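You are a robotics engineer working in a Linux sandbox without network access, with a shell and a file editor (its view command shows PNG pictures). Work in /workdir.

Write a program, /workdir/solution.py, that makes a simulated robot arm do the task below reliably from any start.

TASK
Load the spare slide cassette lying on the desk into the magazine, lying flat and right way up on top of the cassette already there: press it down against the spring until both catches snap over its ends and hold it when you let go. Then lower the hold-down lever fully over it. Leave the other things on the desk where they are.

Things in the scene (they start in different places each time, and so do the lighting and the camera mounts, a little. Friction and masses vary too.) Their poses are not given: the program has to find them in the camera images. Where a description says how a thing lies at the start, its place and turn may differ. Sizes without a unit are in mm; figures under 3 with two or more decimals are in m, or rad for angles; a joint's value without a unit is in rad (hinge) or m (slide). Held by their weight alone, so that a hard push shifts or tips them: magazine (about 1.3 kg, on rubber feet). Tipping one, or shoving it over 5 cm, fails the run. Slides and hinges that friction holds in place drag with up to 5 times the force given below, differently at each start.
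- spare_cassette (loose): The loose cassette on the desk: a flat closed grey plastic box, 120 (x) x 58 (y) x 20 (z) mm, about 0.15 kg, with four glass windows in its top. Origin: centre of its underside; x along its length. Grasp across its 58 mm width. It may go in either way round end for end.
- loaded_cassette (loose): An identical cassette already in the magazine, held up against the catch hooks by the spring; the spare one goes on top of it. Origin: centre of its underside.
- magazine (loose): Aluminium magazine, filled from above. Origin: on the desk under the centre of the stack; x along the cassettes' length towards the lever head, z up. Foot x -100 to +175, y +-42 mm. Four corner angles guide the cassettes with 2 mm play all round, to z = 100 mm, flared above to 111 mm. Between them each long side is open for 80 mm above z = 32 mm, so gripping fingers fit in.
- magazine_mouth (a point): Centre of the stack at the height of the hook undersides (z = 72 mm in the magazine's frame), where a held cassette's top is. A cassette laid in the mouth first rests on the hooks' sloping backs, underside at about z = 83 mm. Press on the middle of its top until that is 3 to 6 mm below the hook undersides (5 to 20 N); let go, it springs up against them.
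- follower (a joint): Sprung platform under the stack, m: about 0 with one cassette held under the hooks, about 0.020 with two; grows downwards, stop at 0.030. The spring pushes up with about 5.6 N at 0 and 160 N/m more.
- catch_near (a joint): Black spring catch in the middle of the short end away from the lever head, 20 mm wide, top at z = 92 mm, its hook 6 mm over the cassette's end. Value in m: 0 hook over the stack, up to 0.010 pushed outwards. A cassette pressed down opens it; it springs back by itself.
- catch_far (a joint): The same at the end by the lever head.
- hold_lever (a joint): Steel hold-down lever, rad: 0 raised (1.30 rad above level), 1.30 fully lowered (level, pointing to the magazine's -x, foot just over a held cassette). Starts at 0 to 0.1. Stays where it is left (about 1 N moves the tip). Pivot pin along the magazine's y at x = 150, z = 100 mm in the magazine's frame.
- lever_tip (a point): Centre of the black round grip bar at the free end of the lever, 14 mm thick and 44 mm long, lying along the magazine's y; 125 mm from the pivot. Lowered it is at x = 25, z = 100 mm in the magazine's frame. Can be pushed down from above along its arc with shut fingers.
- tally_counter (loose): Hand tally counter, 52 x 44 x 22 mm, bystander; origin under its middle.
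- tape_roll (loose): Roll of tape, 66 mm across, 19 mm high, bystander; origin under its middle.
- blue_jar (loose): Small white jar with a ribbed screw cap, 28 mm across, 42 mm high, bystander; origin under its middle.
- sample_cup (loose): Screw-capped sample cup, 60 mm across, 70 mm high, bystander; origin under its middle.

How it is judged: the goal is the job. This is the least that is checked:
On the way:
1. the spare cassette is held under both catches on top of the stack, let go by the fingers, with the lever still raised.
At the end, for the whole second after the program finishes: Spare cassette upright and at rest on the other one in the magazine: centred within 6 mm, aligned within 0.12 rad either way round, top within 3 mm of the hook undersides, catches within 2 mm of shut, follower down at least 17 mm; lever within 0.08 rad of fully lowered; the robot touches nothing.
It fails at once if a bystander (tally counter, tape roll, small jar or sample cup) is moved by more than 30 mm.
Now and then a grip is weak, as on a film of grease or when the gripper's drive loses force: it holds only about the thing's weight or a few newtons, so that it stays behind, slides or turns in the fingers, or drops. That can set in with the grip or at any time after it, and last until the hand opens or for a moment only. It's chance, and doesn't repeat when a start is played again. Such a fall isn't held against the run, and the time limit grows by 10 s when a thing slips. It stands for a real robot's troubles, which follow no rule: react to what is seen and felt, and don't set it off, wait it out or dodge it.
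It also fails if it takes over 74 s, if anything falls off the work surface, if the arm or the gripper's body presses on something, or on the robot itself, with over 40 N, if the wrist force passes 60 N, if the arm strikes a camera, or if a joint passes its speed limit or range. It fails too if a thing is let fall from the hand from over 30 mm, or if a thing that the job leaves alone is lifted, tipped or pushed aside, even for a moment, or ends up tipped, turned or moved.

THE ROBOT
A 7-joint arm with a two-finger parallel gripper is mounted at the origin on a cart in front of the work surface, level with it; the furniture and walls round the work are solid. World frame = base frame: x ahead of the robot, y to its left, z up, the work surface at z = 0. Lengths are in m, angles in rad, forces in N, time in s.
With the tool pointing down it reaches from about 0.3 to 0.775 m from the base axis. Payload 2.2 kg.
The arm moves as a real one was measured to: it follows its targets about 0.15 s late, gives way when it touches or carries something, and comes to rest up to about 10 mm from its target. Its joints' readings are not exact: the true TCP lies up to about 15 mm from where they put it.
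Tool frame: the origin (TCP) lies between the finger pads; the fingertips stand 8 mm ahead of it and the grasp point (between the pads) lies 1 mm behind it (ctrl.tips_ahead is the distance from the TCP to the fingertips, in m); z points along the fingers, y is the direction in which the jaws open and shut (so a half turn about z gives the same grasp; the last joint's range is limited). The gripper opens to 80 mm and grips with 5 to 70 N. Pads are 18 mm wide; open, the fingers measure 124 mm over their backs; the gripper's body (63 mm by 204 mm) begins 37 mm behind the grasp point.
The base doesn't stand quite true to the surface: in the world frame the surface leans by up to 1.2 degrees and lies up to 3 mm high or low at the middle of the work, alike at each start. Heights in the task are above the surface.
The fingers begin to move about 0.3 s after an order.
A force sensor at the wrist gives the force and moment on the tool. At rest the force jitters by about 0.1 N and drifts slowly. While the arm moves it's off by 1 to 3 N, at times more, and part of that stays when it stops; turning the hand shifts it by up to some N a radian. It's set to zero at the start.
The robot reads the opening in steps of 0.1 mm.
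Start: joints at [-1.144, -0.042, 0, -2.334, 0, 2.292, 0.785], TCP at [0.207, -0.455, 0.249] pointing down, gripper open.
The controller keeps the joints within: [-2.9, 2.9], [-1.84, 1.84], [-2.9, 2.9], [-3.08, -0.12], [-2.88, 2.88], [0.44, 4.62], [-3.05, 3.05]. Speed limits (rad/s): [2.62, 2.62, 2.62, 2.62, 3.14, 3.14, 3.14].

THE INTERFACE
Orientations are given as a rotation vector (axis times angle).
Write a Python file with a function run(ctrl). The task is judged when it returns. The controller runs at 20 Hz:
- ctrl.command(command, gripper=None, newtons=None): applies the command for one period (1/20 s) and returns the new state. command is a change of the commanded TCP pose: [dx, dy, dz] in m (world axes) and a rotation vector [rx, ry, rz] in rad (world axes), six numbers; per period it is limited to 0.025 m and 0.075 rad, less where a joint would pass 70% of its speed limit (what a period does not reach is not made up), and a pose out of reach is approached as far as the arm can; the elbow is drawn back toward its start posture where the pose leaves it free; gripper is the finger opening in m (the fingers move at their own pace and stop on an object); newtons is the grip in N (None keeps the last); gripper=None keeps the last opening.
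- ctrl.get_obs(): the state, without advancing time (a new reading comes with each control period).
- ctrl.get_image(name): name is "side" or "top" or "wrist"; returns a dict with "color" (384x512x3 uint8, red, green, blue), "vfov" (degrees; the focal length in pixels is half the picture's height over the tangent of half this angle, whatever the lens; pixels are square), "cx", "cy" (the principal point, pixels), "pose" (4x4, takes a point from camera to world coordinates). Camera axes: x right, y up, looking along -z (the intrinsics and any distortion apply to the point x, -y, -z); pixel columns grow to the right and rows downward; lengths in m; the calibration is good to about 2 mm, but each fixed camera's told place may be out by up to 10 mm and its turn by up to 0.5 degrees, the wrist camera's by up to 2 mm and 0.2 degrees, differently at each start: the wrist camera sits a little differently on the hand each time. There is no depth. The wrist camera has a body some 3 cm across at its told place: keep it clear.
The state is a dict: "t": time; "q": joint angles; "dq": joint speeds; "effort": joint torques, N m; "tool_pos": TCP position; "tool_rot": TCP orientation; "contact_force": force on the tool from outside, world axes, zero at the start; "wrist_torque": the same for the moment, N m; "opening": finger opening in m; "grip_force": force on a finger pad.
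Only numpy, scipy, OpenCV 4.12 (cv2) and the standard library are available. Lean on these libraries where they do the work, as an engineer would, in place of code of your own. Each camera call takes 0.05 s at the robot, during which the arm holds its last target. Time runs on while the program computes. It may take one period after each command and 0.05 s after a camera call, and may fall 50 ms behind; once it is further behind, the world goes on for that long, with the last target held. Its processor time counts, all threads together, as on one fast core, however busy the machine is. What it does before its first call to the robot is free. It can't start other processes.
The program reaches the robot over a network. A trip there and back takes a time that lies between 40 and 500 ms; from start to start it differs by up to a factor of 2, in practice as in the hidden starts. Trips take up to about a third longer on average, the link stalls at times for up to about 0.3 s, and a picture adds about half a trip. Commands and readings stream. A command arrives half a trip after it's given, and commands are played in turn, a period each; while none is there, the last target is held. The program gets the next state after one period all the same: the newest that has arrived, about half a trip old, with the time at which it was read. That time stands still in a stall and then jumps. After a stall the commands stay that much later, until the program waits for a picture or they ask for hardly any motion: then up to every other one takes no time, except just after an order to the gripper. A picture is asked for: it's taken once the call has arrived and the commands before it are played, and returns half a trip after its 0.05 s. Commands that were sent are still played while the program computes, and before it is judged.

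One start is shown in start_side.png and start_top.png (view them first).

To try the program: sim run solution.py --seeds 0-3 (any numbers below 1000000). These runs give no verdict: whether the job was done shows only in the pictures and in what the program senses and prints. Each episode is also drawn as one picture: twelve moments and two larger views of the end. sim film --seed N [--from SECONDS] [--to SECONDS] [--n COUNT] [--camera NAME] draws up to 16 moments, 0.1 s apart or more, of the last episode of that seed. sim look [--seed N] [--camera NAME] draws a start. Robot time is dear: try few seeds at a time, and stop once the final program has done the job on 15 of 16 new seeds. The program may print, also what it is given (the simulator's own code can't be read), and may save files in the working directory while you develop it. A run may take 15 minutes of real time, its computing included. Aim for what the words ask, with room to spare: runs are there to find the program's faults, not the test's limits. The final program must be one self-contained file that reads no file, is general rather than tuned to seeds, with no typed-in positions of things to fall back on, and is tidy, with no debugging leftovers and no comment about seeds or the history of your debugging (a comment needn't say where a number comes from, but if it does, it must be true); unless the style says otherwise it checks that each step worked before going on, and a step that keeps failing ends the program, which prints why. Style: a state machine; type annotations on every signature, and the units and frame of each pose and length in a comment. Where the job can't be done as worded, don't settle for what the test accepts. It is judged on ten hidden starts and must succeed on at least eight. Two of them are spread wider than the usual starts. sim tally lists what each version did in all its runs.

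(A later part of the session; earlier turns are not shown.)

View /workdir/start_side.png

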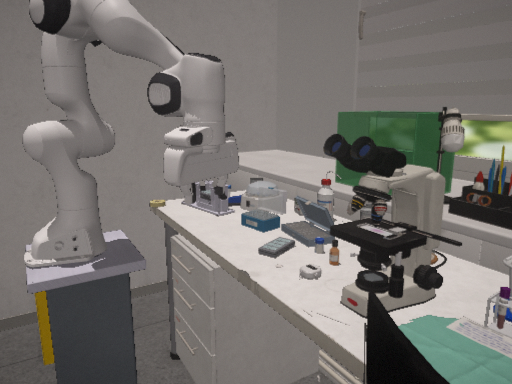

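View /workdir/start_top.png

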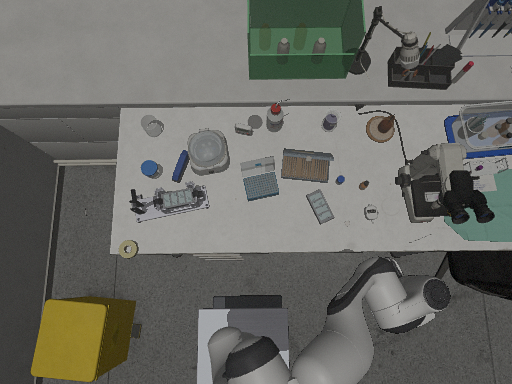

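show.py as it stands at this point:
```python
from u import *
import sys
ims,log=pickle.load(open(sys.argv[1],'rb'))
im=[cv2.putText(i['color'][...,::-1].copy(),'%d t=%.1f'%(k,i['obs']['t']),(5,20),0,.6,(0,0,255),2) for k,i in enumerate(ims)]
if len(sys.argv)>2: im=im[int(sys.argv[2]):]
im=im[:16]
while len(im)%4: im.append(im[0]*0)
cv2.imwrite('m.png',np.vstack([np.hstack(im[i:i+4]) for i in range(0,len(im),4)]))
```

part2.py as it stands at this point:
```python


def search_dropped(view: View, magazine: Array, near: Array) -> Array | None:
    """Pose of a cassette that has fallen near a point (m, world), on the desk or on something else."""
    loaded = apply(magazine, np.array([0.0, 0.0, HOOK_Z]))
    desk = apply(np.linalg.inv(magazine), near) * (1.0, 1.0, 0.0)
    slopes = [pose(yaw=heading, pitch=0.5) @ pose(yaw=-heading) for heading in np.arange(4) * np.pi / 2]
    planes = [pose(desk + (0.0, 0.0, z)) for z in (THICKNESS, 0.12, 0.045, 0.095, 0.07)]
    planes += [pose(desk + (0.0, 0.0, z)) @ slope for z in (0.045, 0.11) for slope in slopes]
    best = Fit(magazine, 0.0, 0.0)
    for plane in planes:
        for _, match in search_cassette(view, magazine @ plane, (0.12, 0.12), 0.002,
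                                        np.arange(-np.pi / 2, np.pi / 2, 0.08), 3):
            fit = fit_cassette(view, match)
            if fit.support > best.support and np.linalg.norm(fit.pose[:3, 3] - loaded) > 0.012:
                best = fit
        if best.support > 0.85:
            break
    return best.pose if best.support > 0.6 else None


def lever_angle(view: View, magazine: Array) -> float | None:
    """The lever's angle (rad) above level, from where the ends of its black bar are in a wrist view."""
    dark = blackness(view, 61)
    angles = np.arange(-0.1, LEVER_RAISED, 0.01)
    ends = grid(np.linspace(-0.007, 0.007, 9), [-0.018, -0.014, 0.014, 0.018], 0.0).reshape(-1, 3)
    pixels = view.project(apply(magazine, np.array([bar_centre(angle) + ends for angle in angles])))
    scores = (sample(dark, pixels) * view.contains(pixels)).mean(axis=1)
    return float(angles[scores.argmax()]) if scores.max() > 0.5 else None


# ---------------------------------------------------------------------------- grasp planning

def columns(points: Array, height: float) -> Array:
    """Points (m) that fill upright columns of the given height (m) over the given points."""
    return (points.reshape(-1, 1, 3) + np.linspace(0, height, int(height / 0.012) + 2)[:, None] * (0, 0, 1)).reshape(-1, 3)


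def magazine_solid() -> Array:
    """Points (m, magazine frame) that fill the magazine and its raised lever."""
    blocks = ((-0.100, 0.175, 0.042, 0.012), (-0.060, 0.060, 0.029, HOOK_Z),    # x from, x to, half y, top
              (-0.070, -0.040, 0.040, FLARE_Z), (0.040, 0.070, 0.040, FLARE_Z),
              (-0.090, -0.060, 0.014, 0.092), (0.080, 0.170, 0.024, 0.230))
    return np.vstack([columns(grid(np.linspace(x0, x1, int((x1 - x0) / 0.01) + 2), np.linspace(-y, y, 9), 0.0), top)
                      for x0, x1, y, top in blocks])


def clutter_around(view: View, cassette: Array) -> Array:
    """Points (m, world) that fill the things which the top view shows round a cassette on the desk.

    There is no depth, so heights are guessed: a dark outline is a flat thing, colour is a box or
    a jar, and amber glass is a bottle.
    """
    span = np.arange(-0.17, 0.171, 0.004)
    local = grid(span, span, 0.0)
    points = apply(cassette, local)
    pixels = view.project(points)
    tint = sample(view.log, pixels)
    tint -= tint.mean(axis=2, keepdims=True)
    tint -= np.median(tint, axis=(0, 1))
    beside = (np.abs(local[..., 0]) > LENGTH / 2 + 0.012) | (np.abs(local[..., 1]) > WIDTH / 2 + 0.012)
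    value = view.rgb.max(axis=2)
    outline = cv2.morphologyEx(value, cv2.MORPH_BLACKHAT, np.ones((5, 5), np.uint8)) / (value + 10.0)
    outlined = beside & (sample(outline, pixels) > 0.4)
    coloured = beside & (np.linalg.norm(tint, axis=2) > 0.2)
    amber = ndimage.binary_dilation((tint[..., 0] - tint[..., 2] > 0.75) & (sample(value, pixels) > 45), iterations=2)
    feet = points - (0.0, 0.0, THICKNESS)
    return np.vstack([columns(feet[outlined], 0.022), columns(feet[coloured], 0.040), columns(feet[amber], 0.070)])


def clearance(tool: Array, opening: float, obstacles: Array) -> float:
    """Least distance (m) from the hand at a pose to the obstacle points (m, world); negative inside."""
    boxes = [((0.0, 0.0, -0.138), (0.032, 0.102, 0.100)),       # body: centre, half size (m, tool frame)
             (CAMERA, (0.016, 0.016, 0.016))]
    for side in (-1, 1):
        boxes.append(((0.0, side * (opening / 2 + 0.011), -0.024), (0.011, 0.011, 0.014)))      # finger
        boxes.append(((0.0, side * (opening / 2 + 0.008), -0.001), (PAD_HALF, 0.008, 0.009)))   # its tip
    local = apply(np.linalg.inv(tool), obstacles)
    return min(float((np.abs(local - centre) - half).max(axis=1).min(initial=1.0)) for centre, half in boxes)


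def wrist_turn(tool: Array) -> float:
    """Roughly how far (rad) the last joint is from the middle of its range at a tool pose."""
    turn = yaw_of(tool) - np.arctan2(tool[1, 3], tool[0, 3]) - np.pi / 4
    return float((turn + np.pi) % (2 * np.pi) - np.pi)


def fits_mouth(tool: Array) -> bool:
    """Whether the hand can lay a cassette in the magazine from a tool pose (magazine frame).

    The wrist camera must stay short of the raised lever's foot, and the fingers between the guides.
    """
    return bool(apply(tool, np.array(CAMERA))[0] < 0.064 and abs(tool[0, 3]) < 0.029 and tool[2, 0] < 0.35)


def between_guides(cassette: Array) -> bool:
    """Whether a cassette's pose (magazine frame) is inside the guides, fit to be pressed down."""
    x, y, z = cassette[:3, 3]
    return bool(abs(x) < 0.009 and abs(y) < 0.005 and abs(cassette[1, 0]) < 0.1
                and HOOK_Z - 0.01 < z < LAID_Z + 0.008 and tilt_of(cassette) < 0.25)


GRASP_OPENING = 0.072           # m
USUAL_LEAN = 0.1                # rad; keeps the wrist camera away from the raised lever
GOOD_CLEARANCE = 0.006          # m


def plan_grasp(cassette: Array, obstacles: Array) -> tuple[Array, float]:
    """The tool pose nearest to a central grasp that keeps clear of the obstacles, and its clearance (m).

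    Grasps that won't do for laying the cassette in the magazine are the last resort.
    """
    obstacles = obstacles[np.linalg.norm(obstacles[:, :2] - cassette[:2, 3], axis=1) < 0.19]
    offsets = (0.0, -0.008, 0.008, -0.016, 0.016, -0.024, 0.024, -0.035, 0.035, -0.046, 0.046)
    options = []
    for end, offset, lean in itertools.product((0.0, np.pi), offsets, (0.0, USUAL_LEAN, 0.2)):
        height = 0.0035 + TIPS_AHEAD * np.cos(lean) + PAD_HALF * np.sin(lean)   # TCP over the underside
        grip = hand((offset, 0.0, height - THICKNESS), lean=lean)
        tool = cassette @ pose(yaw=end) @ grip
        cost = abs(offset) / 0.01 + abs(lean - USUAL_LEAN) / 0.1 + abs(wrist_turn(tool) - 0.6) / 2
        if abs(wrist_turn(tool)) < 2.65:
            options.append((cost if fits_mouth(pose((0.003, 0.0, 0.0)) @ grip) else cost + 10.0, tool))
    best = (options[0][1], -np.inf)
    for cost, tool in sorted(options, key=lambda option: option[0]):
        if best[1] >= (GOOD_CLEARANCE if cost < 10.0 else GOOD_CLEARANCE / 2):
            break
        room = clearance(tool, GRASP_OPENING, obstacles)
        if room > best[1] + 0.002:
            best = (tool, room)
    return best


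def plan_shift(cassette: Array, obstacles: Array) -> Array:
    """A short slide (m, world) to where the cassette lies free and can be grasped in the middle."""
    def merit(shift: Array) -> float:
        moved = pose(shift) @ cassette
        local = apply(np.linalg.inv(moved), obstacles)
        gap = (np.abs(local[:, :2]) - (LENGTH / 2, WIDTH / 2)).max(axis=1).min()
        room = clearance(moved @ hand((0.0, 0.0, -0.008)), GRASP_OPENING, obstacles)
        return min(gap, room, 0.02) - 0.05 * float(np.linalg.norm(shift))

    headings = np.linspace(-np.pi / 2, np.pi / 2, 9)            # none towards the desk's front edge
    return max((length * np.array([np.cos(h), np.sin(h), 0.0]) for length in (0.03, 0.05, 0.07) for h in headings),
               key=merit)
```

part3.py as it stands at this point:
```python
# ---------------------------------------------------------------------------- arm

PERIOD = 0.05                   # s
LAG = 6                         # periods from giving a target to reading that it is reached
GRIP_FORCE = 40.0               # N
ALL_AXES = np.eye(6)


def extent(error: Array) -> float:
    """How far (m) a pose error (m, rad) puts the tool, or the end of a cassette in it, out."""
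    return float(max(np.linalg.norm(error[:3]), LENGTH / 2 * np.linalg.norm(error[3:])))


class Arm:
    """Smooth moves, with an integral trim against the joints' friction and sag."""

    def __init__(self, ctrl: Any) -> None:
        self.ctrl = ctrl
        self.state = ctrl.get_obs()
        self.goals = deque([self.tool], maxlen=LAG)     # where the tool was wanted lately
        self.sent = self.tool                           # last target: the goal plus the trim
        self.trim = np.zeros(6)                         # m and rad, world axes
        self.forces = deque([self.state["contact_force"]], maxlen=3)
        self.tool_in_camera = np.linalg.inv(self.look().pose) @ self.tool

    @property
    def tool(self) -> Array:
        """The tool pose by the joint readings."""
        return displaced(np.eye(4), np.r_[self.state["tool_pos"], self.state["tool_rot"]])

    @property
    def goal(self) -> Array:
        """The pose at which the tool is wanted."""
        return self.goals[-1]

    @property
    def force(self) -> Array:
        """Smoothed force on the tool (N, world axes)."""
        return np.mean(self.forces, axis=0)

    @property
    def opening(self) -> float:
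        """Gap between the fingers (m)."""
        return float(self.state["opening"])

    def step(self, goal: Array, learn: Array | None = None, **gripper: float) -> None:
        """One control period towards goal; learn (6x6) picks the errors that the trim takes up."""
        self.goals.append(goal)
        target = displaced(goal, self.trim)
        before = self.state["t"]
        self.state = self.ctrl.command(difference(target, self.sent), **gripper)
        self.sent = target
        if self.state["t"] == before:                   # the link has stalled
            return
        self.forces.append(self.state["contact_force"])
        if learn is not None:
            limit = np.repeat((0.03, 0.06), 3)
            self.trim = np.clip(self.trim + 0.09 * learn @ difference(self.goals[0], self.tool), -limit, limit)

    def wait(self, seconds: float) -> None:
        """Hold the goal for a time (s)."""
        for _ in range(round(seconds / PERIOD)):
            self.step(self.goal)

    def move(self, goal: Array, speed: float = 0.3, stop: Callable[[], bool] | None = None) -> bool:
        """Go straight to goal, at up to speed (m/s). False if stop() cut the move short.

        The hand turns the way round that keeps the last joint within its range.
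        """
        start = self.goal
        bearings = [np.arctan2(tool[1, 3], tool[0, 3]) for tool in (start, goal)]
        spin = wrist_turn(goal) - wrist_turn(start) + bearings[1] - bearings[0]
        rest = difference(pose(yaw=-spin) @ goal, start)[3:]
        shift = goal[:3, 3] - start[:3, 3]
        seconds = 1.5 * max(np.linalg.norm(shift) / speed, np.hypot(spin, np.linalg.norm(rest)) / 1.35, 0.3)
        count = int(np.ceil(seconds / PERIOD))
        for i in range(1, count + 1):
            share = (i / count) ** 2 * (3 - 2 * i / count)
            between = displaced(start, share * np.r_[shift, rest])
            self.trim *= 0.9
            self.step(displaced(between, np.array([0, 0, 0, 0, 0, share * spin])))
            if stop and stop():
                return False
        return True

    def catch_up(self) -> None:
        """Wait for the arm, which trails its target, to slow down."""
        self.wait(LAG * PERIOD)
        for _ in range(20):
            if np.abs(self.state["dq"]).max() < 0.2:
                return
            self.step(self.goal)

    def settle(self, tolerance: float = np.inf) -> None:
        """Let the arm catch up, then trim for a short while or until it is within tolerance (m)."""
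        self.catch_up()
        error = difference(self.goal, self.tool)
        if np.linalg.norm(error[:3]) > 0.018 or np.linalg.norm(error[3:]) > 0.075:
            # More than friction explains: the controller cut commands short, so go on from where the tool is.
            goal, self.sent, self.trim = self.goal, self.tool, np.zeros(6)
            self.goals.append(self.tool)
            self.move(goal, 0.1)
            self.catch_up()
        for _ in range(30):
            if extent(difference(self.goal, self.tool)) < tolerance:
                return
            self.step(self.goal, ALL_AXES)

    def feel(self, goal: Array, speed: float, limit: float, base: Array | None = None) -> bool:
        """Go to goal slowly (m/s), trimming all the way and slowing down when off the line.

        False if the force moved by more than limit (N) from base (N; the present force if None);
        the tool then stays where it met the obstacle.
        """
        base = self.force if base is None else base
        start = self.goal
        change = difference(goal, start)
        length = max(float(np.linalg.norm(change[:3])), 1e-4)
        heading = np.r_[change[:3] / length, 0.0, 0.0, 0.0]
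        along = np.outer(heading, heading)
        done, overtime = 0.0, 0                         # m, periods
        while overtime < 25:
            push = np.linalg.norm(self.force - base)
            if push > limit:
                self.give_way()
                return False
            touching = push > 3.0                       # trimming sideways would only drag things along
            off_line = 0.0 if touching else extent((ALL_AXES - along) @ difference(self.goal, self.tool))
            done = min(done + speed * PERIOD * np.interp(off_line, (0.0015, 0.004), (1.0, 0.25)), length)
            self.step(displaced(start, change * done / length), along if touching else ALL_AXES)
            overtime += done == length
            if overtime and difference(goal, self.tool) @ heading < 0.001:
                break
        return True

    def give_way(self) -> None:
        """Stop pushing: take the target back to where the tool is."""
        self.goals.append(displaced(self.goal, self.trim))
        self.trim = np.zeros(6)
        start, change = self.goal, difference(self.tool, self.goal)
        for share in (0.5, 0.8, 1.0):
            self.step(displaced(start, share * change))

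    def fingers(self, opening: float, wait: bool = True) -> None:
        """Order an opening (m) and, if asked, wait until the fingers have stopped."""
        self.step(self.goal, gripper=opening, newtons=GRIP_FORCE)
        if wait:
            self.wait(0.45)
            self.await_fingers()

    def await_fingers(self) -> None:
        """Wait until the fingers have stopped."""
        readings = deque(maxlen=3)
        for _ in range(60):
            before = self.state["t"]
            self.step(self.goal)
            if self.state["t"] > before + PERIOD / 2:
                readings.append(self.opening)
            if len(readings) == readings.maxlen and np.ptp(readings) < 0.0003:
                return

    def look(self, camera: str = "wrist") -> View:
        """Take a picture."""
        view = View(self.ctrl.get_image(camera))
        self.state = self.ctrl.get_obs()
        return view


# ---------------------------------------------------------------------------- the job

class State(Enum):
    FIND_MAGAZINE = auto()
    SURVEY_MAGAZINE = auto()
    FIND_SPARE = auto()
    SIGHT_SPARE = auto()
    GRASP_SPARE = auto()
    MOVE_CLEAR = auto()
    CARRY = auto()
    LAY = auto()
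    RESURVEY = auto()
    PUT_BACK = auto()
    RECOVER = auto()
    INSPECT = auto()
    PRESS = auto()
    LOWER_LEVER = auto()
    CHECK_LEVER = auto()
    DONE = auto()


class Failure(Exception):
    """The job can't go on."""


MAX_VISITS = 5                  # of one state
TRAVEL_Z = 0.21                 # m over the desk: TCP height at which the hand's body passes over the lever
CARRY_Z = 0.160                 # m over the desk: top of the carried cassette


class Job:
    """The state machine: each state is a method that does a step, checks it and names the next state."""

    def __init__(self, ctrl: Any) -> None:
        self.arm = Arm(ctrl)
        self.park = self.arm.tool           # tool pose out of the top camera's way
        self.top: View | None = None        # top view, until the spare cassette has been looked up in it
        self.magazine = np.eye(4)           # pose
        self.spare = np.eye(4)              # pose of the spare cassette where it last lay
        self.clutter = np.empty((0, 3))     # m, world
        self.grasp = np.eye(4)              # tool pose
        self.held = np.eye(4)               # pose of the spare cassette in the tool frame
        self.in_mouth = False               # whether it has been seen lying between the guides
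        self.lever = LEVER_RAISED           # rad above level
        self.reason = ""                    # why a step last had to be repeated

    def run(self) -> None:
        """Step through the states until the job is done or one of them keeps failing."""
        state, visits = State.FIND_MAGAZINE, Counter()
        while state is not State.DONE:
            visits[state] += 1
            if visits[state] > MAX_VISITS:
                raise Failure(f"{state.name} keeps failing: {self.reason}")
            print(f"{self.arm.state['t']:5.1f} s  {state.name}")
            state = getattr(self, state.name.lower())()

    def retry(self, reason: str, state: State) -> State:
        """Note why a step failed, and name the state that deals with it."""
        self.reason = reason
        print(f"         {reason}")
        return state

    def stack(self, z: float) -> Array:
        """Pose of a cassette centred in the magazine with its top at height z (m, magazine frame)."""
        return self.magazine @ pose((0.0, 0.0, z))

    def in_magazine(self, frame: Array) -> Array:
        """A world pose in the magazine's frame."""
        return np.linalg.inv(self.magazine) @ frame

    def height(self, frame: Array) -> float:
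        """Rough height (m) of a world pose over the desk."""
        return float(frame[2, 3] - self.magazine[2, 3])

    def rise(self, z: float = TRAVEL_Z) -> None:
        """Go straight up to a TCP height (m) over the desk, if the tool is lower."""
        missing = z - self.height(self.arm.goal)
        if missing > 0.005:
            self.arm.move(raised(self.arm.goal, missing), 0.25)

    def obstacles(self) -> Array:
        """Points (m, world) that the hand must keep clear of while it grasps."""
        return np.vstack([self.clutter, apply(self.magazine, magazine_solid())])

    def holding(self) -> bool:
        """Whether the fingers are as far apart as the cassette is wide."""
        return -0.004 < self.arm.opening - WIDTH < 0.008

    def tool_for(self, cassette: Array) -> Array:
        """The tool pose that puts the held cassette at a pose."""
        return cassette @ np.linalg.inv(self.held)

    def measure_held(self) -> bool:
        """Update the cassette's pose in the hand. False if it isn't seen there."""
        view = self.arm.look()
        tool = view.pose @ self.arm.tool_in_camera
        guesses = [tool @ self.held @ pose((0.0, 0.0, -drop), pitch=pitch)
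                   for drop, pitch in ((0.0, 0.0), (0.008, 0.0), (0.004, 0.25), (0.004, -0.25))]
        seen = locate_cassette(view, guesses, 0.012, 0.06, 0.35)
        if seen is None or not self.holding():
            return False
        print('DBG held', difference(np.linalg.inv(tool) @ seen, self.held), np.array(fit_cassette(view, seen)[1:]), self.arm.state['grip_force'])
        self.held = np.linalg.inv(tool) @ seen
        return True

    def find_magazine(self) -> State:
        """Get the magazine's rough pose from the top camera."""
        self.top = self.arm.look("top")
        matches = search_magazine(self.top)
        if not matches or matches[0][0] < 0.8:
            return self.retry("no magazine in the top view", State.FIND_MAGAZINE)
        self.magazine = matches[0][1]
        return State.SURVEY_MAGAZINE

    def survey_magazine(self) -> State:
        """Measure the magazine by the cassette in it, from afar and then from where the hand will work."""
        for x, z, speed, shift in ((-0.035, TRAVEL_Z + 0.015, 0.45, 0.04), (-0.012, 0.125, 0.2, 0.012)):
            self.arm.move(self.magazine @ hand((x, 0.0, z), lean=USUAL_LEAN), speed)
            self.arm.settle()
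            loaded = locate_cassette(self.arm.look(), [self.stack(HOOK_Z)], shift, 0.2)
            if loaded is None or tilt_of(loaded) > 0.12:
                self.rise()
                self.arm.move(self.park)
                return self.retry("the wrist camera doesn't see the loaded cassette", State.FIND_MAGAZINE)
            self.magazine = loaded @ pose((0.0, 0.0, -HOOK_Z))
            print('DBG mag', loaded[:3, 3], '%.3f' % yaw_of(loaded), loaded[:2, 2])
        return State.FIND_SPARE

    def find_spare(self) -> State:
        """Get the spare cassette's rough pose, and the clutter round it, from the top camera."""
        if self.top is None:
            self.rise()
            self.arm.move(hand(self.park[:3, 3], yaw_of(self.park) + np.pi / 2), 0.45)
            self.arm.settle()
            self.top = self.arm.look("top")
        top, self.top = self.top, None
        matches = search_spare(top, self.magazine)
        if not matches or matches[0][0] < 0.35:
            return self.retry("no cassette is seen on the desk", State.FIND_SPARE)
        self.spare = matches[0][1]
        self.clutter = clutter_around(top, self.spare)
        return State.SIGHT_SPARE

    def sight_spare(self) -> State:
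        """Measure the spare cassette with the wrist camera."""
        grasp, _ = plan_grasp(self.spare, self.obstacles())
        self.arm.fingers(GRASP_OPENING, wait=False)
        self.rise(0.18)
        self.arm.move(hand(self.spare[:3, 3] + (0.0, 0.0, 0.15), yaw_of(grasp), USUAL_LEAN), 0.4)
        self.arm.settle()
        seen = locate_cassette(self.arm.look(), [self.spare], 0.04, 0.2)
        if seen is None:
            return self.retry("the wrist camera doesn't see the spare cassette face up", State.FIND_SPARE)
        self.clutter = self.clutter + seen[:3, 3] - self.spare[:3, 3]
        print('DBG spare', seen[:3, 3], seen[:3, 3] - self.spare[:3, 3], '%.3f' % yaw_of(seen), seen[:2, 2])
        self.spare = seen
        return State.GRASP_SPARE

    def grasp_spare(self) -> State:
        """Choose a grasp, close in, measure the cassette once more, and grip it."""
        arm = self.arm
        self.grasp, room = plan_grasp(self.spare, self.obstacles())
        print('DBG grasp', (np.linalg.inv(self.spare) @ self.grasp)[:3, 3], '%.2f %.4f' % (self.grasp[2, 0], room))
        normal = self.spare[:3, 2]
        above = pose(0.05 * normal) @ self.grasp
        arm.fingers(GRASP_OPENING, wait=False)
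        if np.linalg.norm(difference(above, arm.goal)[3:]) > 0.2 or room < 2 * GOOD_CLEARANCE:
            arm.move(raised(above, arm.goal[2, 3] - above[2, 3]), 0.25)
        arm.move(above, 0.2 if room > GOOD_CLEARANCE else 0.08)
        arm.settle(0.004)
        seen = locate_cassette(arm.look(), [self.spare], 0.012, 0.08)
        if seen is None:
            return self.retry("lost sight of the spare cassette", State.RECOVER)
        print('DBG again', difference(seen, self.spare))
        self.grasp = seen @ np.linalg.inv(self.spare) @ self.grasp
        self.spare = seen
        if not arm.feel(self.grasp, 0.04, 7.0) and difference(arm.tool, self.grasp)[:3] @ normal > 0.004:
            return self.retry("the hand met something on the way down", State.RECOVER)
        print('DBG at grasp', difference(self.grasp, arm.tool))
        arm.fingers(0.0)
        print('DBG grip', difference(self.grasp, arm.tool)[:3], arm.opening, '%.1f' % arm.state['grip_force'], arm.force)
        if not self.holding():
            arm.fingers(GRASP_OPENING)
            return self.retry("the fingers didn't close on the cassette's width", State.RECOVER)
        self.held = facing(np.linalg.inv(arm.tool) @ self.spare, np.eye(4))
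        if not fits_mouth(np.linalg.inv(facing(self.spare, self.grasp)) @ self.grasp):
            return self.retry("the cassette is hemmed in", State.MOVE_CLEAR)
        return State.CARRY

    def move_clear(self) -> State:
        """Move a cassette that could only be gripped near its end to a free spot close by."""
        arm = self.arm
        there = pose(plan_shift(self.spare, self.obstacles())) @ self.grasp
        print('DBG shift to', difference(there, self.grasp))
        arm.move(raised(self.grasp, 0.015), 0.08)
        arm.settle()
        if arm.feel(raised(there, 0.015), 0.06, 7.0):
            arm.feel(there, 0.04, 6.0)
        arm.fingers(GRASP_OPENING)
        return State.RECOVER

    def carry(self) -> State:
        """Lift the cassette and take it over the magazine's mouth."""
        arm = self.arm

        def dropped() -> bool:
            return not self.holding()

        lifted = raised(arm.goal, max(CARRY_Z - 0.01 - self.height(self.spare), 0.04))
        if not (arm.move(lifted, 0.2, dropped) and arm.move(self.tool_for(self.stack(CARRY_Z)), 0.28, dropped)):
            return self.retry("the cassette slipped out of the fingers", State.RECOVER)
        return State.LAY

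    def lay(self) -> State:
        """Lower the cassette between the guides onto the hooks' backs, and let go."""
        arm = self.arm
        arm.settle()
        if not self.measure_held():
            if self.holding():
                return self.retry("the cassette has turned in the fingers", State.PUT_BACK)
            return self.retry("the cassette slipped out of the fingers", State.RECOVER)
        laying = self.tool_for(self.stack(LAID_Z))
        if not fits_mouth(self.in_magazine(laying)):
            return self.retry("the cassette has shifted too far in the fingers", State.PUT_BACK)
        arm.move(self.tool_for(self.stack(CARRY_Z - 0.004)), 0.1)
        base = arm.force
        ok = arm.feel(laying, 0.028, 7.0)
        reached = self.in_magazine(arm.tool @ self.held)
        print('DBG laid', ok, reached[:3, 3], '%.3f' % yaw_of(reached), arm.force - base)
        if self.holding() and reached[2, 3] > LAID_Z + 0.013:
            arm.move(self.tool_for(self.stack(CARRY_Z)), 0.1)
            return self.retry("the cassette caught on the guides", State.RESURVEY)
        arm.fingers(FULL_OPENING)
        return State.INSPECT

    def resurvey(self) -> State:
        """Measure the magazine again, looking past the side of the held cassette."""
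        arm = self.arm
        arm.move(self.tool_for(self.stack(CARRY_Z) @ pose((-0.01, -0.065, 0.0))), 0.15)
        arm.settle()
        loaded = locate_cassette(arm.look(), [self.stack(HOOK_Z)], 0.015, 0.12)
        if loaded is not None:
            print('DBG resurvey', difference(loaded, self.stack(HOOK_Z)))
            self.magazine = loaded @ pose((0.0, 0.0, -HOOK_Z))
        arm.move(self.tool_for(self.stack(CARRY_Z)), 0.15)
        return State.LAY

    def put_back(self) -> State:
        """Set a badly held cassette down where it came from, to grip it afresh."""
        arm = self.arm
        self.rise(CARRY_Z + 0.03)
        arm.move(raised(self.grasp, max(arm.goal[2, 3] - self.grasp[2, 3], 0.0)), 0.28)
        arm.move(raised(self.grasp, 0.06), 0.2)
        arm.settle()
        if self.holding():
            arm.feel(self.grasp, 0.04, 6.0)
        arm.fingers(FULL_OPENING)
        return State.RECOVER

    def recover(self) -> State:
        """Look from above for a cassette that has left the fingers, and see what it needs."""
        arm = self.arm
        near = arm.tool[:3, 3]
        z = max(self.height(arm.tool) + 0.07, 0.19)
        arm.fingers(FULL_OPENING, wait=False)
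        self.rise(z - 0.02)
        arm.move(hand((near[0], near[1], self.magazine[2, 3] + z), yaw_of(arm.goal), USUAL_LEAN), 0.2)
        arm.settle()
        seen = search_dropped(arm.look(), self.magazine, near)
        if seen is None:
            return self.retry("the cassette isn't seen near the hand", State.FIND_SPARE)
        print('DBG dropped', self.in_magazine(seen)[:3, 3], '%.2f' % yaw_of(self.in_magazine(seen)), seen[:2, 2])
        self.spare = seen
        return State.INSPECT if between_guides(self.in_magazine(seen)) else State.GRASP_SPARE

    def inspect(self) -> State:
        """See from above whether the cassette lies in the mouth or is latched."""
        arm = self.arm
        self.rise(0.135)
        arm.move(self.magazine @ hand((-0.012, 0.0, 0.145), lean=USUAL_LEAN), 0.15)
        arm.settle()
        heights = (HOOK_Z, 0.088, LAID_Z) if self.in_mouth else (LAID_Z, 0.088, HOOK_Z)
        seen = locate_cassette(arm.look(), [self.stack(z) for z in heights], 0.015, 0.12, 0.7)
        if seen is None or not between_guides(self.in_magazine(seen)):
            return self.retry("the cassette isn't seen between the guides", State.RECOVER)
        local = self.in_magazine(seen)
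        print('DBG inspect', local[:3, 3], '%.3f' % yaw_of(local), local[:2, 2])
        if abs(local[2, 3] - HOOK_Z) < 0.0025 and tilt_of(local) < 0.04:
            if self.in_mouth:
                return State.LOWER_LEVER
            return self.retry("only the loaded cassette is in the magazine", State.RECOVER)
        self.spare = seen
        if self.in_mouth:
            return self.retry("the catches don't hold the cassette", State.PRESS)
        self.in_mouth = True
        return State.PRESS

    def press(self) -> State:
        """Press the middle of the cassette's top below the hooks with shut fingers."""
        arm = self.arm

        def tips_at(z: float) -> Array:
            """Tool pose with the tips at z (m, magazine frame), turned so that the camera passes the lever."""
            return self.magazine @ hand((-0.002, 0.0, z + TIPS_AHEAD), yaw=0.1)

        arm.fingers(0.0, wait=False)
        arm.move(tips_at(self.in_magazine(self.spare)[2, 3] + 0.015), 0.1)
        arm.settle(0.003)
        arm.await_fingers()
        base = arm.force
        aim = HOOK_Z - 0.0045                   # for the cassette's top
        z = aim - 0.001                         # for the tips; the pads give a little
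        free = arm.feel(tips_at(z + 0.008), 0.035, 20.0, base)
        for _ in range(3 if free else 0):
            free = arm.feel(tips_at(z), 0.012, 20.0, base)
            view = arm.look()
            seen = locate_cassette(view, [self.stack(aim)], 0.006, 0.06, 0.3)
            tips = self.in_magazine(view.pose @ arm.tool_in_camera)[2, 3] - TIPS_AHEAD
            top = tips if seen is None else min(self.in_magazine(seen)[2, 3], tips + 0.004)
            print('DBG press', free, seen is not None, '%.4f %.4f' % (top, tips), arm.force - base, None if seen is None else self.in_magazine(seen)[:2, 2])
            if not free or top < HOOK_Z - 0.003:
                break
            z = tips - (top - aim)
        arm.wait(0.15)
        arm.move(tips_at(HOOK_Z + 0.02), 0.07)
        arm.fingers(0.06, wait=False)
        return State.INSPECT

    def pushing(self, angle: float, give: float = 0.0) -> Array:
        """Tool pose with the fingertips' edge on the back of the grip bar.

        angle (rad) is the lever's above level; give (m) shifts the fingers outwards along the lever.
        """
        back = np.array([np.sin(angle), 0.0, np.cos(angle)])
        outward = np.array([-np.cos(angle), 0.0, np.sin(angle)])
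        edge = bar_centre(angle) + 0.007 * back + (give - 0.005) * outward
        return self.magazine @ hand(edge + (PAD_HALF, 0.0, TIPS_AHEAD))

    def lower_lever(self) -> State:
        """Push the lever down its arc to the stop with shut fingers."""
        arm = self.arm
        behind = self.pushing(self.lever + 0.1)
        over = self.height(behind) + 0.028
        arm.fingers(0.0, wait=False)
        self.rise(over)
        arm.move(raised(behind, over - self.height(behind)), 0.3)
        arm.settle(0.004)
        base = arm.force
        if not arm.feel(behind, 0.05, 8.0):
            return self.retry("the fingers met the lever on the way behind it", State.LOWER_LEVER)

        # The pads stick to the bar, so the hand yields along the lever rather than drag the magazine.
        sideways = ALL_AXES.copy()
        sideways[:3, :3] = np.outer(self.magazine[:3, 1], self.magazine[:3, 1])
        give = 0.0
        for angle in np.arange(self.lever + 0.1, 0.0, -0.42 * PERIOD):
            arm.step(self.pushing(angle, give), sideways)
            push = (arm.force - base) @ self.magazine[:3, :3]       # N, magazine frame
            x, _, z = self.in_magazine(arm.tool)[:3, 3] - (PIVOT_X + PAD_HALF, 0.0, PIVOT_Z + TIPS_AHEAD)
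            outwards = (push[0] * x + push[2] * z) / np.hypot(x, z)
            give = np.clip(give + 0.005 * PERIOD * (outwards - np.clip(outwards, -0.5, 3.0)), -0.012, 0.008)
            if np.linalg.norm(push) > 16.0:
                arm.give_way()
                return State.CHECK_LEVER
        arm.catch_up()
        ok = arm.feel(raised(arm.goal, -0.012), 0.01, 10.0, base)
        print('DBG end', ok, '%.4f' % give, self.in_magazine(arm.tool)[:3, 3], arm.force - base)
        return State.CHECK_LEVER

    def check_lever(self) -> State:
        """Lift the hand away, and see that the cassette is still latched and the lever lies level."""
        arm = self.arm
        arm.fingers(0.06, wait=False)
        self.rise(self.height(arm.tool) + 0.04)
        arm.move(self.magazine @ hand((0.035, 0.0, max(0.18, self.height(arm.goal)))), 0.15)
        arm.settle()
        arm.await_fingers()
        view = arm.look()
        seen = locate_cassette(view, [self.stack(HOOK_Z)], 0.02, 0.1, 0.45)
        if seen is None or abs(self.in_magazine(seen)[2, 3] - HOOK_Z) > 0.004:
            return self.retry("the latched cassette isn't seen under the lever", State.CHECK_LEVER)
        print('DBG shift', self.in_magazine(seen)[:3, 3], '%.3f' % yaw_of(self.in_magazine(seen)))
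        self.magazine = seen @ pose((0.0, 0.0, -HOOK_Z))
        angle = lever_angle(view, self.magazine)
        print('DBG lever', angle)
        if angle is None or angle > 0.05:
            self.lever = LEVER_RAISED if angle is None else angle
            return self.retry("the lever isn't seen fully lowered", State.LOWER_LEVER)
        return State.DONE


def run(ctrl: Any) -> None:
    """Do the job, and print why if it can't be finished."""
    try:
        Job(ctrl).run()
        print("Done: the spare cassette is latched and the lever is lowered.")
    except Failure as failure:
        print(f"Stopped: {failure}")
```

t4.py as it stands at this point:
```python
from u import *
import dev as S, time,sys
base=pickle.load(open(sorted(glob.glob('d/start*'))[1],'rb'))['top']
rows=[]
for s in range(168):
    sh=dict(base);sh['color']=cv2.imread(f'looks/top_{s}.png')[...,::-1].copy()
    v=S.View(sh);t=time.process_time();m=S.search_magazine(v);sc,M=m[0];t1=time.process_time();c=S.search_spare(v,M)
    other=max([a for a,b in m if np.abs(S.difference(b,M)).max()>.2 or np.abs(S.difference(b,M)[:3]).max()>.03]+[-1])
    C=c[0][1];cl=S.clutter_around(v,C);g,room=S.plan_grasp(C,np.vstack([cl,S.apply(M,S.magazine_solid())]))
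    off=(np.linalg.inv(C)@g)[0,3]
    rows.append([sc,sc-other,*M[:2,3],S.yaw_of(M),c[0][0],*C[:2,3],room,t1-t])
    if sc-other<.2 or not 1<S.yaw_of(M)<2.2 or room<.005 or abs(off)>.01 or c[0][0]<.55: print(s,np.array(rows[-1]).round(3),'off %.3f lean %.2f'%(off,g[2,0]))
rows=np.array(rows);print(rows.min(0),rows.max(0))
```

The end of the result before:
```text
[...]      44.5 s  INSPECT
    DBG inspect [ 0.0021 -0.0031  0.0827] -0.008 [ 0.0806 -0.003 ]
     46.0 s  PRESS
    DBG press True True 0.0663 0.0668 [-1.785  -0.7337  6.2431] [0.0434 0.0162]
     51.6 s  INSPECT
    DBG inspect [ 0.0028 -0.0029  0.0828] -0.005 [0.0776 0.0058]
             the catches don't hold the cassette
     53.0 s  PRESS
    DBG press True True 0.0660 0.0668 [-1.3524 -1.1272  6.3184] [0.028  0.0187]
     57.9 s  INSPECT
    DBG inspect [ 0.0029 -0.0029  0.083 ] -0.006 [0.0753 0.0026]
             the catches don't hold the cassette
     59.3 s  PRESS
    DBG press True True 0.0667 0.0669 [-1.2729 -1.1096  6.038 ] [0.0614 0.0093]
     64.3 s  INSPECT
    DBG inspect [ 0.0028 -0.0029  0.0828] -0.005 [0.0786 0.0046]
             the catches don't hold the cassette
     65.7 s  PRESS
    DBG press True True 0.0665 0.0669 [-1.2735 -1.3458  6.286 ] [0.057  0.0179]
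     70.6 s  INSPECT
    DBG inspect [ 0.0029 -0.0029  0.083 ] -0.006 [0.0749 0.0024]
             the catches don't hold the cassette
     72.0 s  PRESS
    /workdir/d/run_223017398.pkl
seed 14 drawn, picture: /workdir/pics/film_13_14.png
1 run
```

```bash
cd /workdir; python3 show.py d/run_223017398.pkl 5
```

View /workdir/m.png

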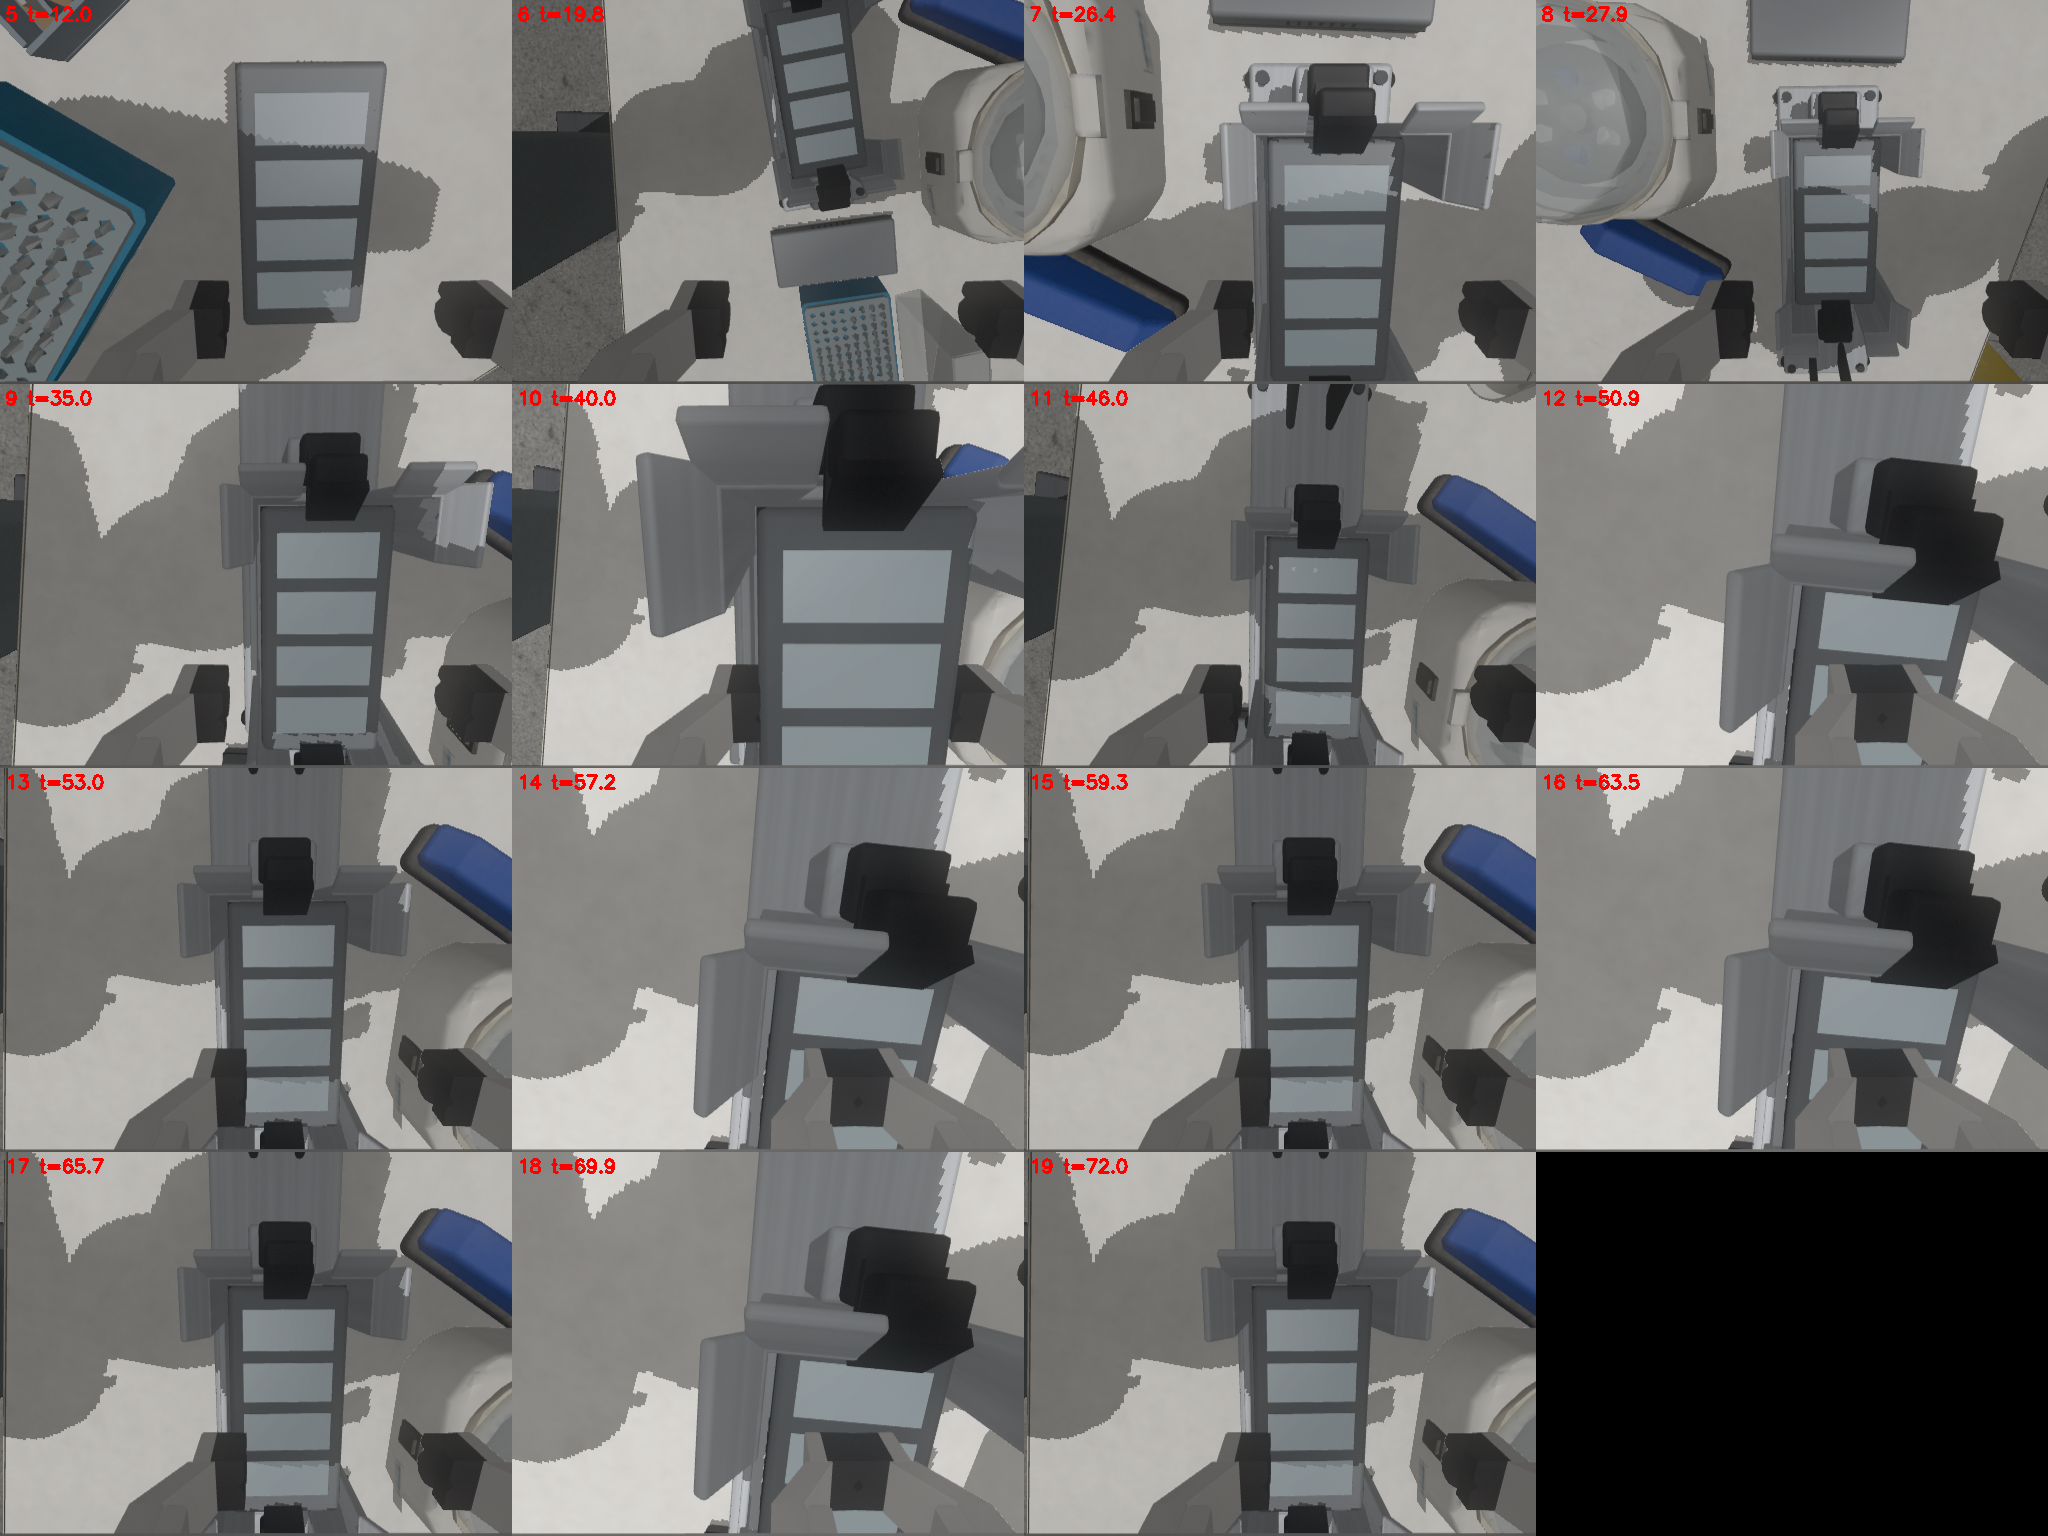

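```bash
cd /workdir; python3 - <<'E'
s=open('part2.py').read()
s=s.replace('''    loaded = apply(magazine, np.array([0.0, 0.0, HOOK_Z]))
    desk = apply(np.linalg.inv(magazine), near) * (1.0, 1.0, 0.0)
''','''    to_magazine = np.linalg.inv(magazine)
    desk = apply(to_magazine, near) * (1.0, 1.0, 0.0)
''')
s=s.replace('''            if fit.support > best.support and np.linalg.norm(fit.pose[:3, 3] - loaded) > 0.012:
''','''            x, y, z = apply(to_magazine, fit.pose[:3, 3])
            is_loaded_one = abs(x) < 0.07 and abs(y) < 0.03 and z < HOOK_Z + 0.012
            if fit.support > best.support and not is_loaded_one:
''')
s=s.replace("def plan_grasp(cassette: Array, obstacles: Array)","def plan_grasp(cassette: Array, obstacles: Array, now: Array)").replace("abs(wrist_turn(tool) - 0.6) / 2","abs(wrist_turn(tool) - wrist_turn(now))")
s=s.replace("    Grasps that won't do for laying the cassette in the magazine are the last resort.\n","    It prefers little turning from the tool pose `now`. Grasps that won't do for laying the\n    cassette in the magazine are the last resort.\n")
open('part2.py','w').write(s)
s=open('part3.py').read()
s=s.replace("plan_grasp(self.spare, self.obstacles())","plan_grasp(self.spare, self.obstacles(), self.arm.goal)")
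s=s.replace("+ 0.07, 0.19)","+ 0.07, TRAVEL_Z)").replace("MAX_VISITS = 5","MAX_VISITS = 4")
a=s.index("        def dropped()");b=s.index("    def lay(")
s=s[:a]+'''        base = arm.force

        def snagged() -> bool:
            return bool(np.linalg.norm(arm.force - base) > 9.0)

        lifted = raised(arm.goal, max(CARRY_Z - 0.01 - self.height(self.spare), 0.04))
        for goal, speed in ((lifted, 0.2), (self.tool_for(self.stack(CARRY_Z)), 0.28)):
            if not arm.move(goal, speed, lambda: snagged() or not self.holding()):
                if not self.holding():
                    return self.retry("the cassette slipped out of the fingers", State.RECOVER)
                arm.give_way()
                return self.retry("the cassette snagged on something", State.PUT_BACK)
        return State.LAY

'''+s[b:]
s=s.replace("        arm = self.arm\n\n        base = arm.force\n","        arm = self.arm\n        base = arm.force\n")
a=s.index("        self.rise(CARRY_Z + 0.03)");b=s.index("        if self.holding():\n            arm.feel(self.grasp")
s=s[:a]+'''        if np.linalg.norm(difference(self.grasp, arm.goal)[:2]) > 0.02:
            self.rise(CARRY_Z + 0.02)
            arm.move(raised(self.grasp, max(arm.goal[2, 3] - self.grasp[2, 3], 0.06)), 0.28)
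            arm.move(raised(self.grasp, 0.06), 0.2)
        arm.settle()
'''+s[b:]
s=s.replace("arm.feel(self.grasp, 0.04, 6.0)\n        arm.fingers(FULL_OPENING)","arm.feel(self.grasp, 0.04, 6.0)\n        arm.fingers(GRASP_OPENING)")
s=s.replace("        arm.fingers(FULL_OPENING, wait=False)\n        self.rise(z - 0.02)","        arm.fingers(GRASP_OPENING, wait=False)\n        self.rise(z - 0.02)")
open('part3.py','w').write(s)
E
sed -i 's/S.magazine_solid())\]))/S.magazine_solid())]),M@S.hand((0,0,.1)))/' t4.py
cat part1.py part2.py part3.py wrap.py > dev.py
for w in 52 58 90; do (cat dev.py inj.py; echo "WHEN=$w") > inj$w.py; done
(cat dev.py; cat <<'E'
_lay=Job.lay; _n=[0]
def _l(self):
    _n[0]+=1
    if _n[0]==1: self.arm.settle(); return State.PUT_BACK
    return _lay(self)
Job.lay=_l
E
) > injpb.py
sim run inj52.py --seeds 12 > o1 & sim run inj58.py --seeds 13 >o2 & sim run inj90.py --seeds 15 >o3 & sim run injpb.py --seeds 20 > o4 & wait; cat o1 o2 o3 o4
```

```text
seed 12: ran (46.72 s, 1.11 s of it while the program computed)
  peaks (forces smoothed over 0.04 s; joint_speed as a share of its limit): {'wrist_N': 14.31, 'joint_speed': 0.64}
  printed:
      0.1 s  FIND_MAGAZINE
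      0.3 s  SURVEY_MAGAZINE
    DBG mag [0.4656 0.1322 0.0769] 1.382 [-0.0175  0.0298]
    DBG mag [0.4651 0.1348 0.0769] 1.386 [-0.0239  0.0209]
      5.2 s  FIND_SPARE
      5.2 s  SIGHT_SPARE
    DBG spare [ 0.4519 -0.2805  0.0296] [ 0.0044 -0.013   0.0096] -0.068 [-0.0183  0.0049]
      8.1 s  GRASP_SPARE
    DBG grasp [ 0.      0.     -0.0076] 0.12 0.0338
    DBG again [ 0.0004  0.0014 -0.0002 -0.016   0.0053  0.0041]
    DBG at grasp [ 0.0003  0.0006 -0.0006  0.0017 -0.0011 -0.0167]
    DBG grip [-0.0014  0.0013  0.0002] 0.057783 40.0 [-0.1514  0.2718 -0.1546]
     12.2 s  CARRY
    INJECT 14.6083 [ 0.4651 -0.0441  0.146 ]
     15.4 s  LAY
             the cassette slipped out of the fingers
     15.9 s  RECOVER
    DBG dropped [-0.0146 -0.0032  0.1123] -0.15 [0.0522 0.3448]
     17.4 s  GRASP_SPARE
    DBG grasp [-0.008   0.     -0.0069] -0.15 0.0012
    DBG again [ 0.0001  0.002  -0.0003  0.0007  0.0015  0.0006]
    DBG at grasp [-0.0004 -0.0003 -0.0003  0.0001  0.0005  0.0006]
    DBG grip [-0.0008 -0.0006 -0.0001] 0.057679999999999995 40.0 [-0.2691  0.1469  0.5073]
     22.4 s  CARRY
     23.3 s  LAY
    DBG held [ 0.0008  0.001   0.0002  0.0034 -0.0076 -0.004 ] [0.7443 0.9924] 39.98923301696777
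    DBG laid True [ 0.0001 -0.0002  0.1039] 0.000 [0.142  0.1884 0.5831]
     27.7 s  INSPECT
    DBG inspect [ 0.0001 -0.001   0.1033] -0.000 [-0.0038 -0.0029]
     29.1 s  PRESS
    DBG press True True 0.0667 0.0651 [-2.4023  0.1509  6.6506] [-0.0013 -0.0021]
     34.4 s  INSPECT
    DBG inspect [ 0.0007 -0.0021  0.0721] -0.001 [ 0.0008 -0.0013]
     35.7 s  LOWER_LEVER
    DBG end False -0.0026 [0.0434 0.0047 0.1114] [-5.4617 -0.5088 12.031 ]
     43.7 s  CHECK_LEVER
    DBG shift [ 0.0006 -0.0032  0.0726] -0.002
    DBG lever 0.00999999999999994
    Done: the spare cassette is latched and the lever is lowered.
    /workdir/d/run_223116647.pkl
seed 12 drawn, picture: /workdir/pics/film_18_12.png
1 run
seed 13: ran (37.21 s, 1.18 s of it while the program computed)
  peaks (forces smoothed over 0.04 s; joint_speed as a share of its limit): {'wrist_N': 11.89, 'joint_speed': 0.29}
  printed:
      0.1 s  FIND_MAGAZINE
      0.3 s  SURVEY_MAGAZINE
    DBG mag [0.5181 0.1303 0.0774] 1.432 [-0.0238  0.0306]
    DBG mag [0.5172 0.1329 0.0776] 1.434 [-0.0283  0.0219]
      5.2 s  FIND_SPARE
      5.2 s  SIGHT_SPARE
    DBG spare [ 0.4821 -0.2816  0.0299] [-0.0054 -0.0116  0.0099] 1.471 [-0.0098  0.0305]
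      8.0 s  GRASP_SPARE
    DBG grasp [ 0.     -0.     -0.0076] 0.07 0.0289
    DBG again [ 0.0004  0.0019 -0.0004  0.0009 -0.0071  0.0035]
    DBG at grasp [-0.0001 -0.0004 -0.001  -0.003   0.0028  0.0029]
    DBG grip [-0.0017  0.0001  0.001 ] 0.057783 40.0 [ 0.6538 -0.2607 -0.0851]
     12.1 s  CARRY
    INJECT 14.8333 [ 0.5074 -0.0026  0.149 ]
     15.3 s  LAY
             the cassette slipped out of the fingers
     16.0 s  RECOVER
    DBG dropped [-0.0024  0.0001  0.1016] -0.01 [-0.0264  0.1129]
     17.5 s  INSPECT
    DBG inspect [-0.0008  0.0013  0.1018] -0.002 [0.0783 0.0105]
     19.3 s  PRESS
    DBG press True True 0.0652 0.0638 [-1.5969  0.4194  6.1022] [-0.0084 -0.0054]
     24.7 s  INSPECT
    DBG inspect [ 0.0009 -0.0022  0.0723] 0.001 [-0.0029 -0.0012]
     26.1 s  LOWER_LEVER
    DBG end False 0.0000 [ 0.0395 -0.0004  0.1116] [-3.2138 -1.9585 11.1406]
     34.2 s  CHECK_LEVER
    DBG shift [ 0.0011 -0.0035  0.0732] 0.001
    DBG lever 0.00999999999999994
    Done: the spare cassette is latched and the lever is lowered.
    /workdir/d/run_223104956.pkl
seed 13 drawn, picture: /workdir/pics/film_17_13.png
1 run
seed 15: ran (41.97 s, 0.72 s of it while the program computed)
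  peaks (forces smoothed over 0.04 s; joint_speed as a share of its limit): {'wrist_N': 13.85, 'joint_speed': 0.36}
  printed:
      0.1 s  FIND_MAGAZINE
      0.3 s  SURVEY_MAGAZINE
    DBG mag [0.4487 0.2545 0.0759] 1.303 [-0.0215  0.0181]
    DBG mag [0.4478 0.2569 0.0761] 1.305 [-0.0237  0.0166]
      5.1 s  FIND_SPARE
      5.1 s  SIGHT_SPARE
    DBG spare [ 0.4232 -0.2499  0.0284] [ 0.0032 -0.0099  0.0084] -1.103 [-0.027   0.0085]
      9.5 s  GRASP_SPARE
    DBG grasp [-0.     -0.     -0.0076] 0.12 0.0208
    DBG again [ 0.0002  0.0016 -0.0002 -0.0057  0.0086  0.0023]
    DBG at grasp [-0.0002  0.0007  0.0007 -0.0022  0.0013  0.0027]
    DBG grip [-0.0014  0.0014  0.0052] 0.057783 40.0 [-0.1641 -0.0852 -0.0772]
     13.8 s  CARRY
     17.5 s  LAY
    DBG held [-0.0003 -0.0016 -0.0002  0.0012  0.0036 -0.0014] [0.6193 1.    ] 39.99536991119385
    INJECT 18.3083 [0.4437 0.2581 0.1496]
    DBG laid True [ 0.0013 -0.0013  0.104 ] 0.005 [-0.847   0.3793  5.6771]
     23.0 s  INSPECT
    DBG inspect [-0.0001  0.0022  0.0953] -0.000 [-0.0016 -0.0015]
     24.4 s  PRESS
    DBG press True True 0.0677 0.0661 [-1.4808  0.0436  5.1014] [-0.0003 -0.0015]
     29.4 s  INSPECT
    DBG inspect [ 0.0021 -0.0018  0.0721] -0.000 [0.0005 0.0026]
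     30.8 s  LOWER_LEVER
    DBG end False -0.0023 [0.0415 0.0036 0.111 ] [-4.6776 -1.2367 11.5147]
     39.0 s  CHECK_LEVER
    DBG shift [ 0.0018 -0.0033  0.0727] -0.003
    DBG lever 0.029999999999999943
    Done: the spare cassette is latched and the lever is lowered.
    /workdir/d/run_223115460.pkl
seed 15 drawn, picture: /workdir/pics/film_16_15.png
1 run
seed 20: ran (57.97 s, 0.84 s of it while the program computed)
  peaks (forces smoothed over 0.04 s; joint_speed as a share of its limit): {'wrist_N': 12.96, 'joint_speed': 0.3}
  printed:
      0.1 s  FIND_MAGAZINE
      0.3 s  SURVEY_MAGAZINE
    DBG mag [0.4752 0.1495 0.0762] 1.589 [-0.0059  0.0273]
    DBG mag [0.475  0.1523 0.0766] 1.592 [-0.0197  0.0216]
      5.5 s  FIND_SPARE
      5.5 s  SIGHT_SPARE
    DBG spare [ 0.442  -0.2289  0.028 ] [0.0045 0.0036 0.008 ] -0.471 [-0.0167  0.0196]
      9.3 s  GRASP_SPARE
    DBG grasp [-0.      0.     -0.0076] 0.12 0.0230
    DBG again [ 0.0008  0.002  -0.      0.0002  0.0003  0.0028]
    DBG at grasp [-0.0001  0.0001 -0.0009 -0.0009  0.      0.0036]
    DBG grip [-0.0017  0.0007  0.0002] 0.057783 40.0 [-0.7827 -0.2563 -0.0753]
     13.2 s  CARRY
     16.5 s  LAY
     16.8 s  PUT_BACK
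     23.9 s  RECOVER
    DBG dropped [-0.3816  0.0436  0.016 ] 1.08 [-0.0129  0.025 ]
     26.2 s  GRASP_SPARE
    DBG grasp [ 0.      0.     -0.0076] 0.12 0.0254
    DBG again [ 0.001   0.0031 -0.0002  0.0033 -0.0031  0.0029]
    DBG at grasp [ 0.0013  0.0023 -0.0001  0.0041 -0.0031  0.0008]
    DBG grip [-0.0007  0.0009  0.0031] 0.057783 40.0 [-0.641  -0.126  -0.1893]
     31.0 s  CARRY
     34.1 s  LAY
    DBG held [-0.0001  0.0012 -0.0001  0.0056 -0.002  -0.0014] [0.6307 1.    ] 39.994205832481384
    DBG laid True [ 0.0008 -0.0004  0.1035] 0.004 [0.2059 1.5904 1.51  ]
     39.1 s  INSPECT
    DBG inspect [-0.0003 -0.0011  0.1025] 0.002 [0.0019 0.0012]
     40.6 s  PRESS
    DBG press True True 0.0673 0.0661 [-2.8243  0.6345  6.6065] [-0.002   0.0074]
     45.8 s  INSPECT
    DBG inspect [ 0.0006 -0.0021  0.0723] -0.001 [ 0.0018 -0.0017]
     47.1 s  LOWER_LEVER
    DBG end False 0.0000 [ 0.0396 -0.0007  0.1117] [-2.5702 -2.7585 12.4431]
     55.0 s  CHECK_LEVER
    DBG shift [ 0.0004 -0.0033  0.0727] -0.001
    DBG lever 0.00999999999999994
    Done: the spare cassette is latched and the lever is lowered.
    /workdir/d/run_223124540.pkl
seed 20 drawn, picture: /workdir/pics/film_19_20.png
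1 run
```

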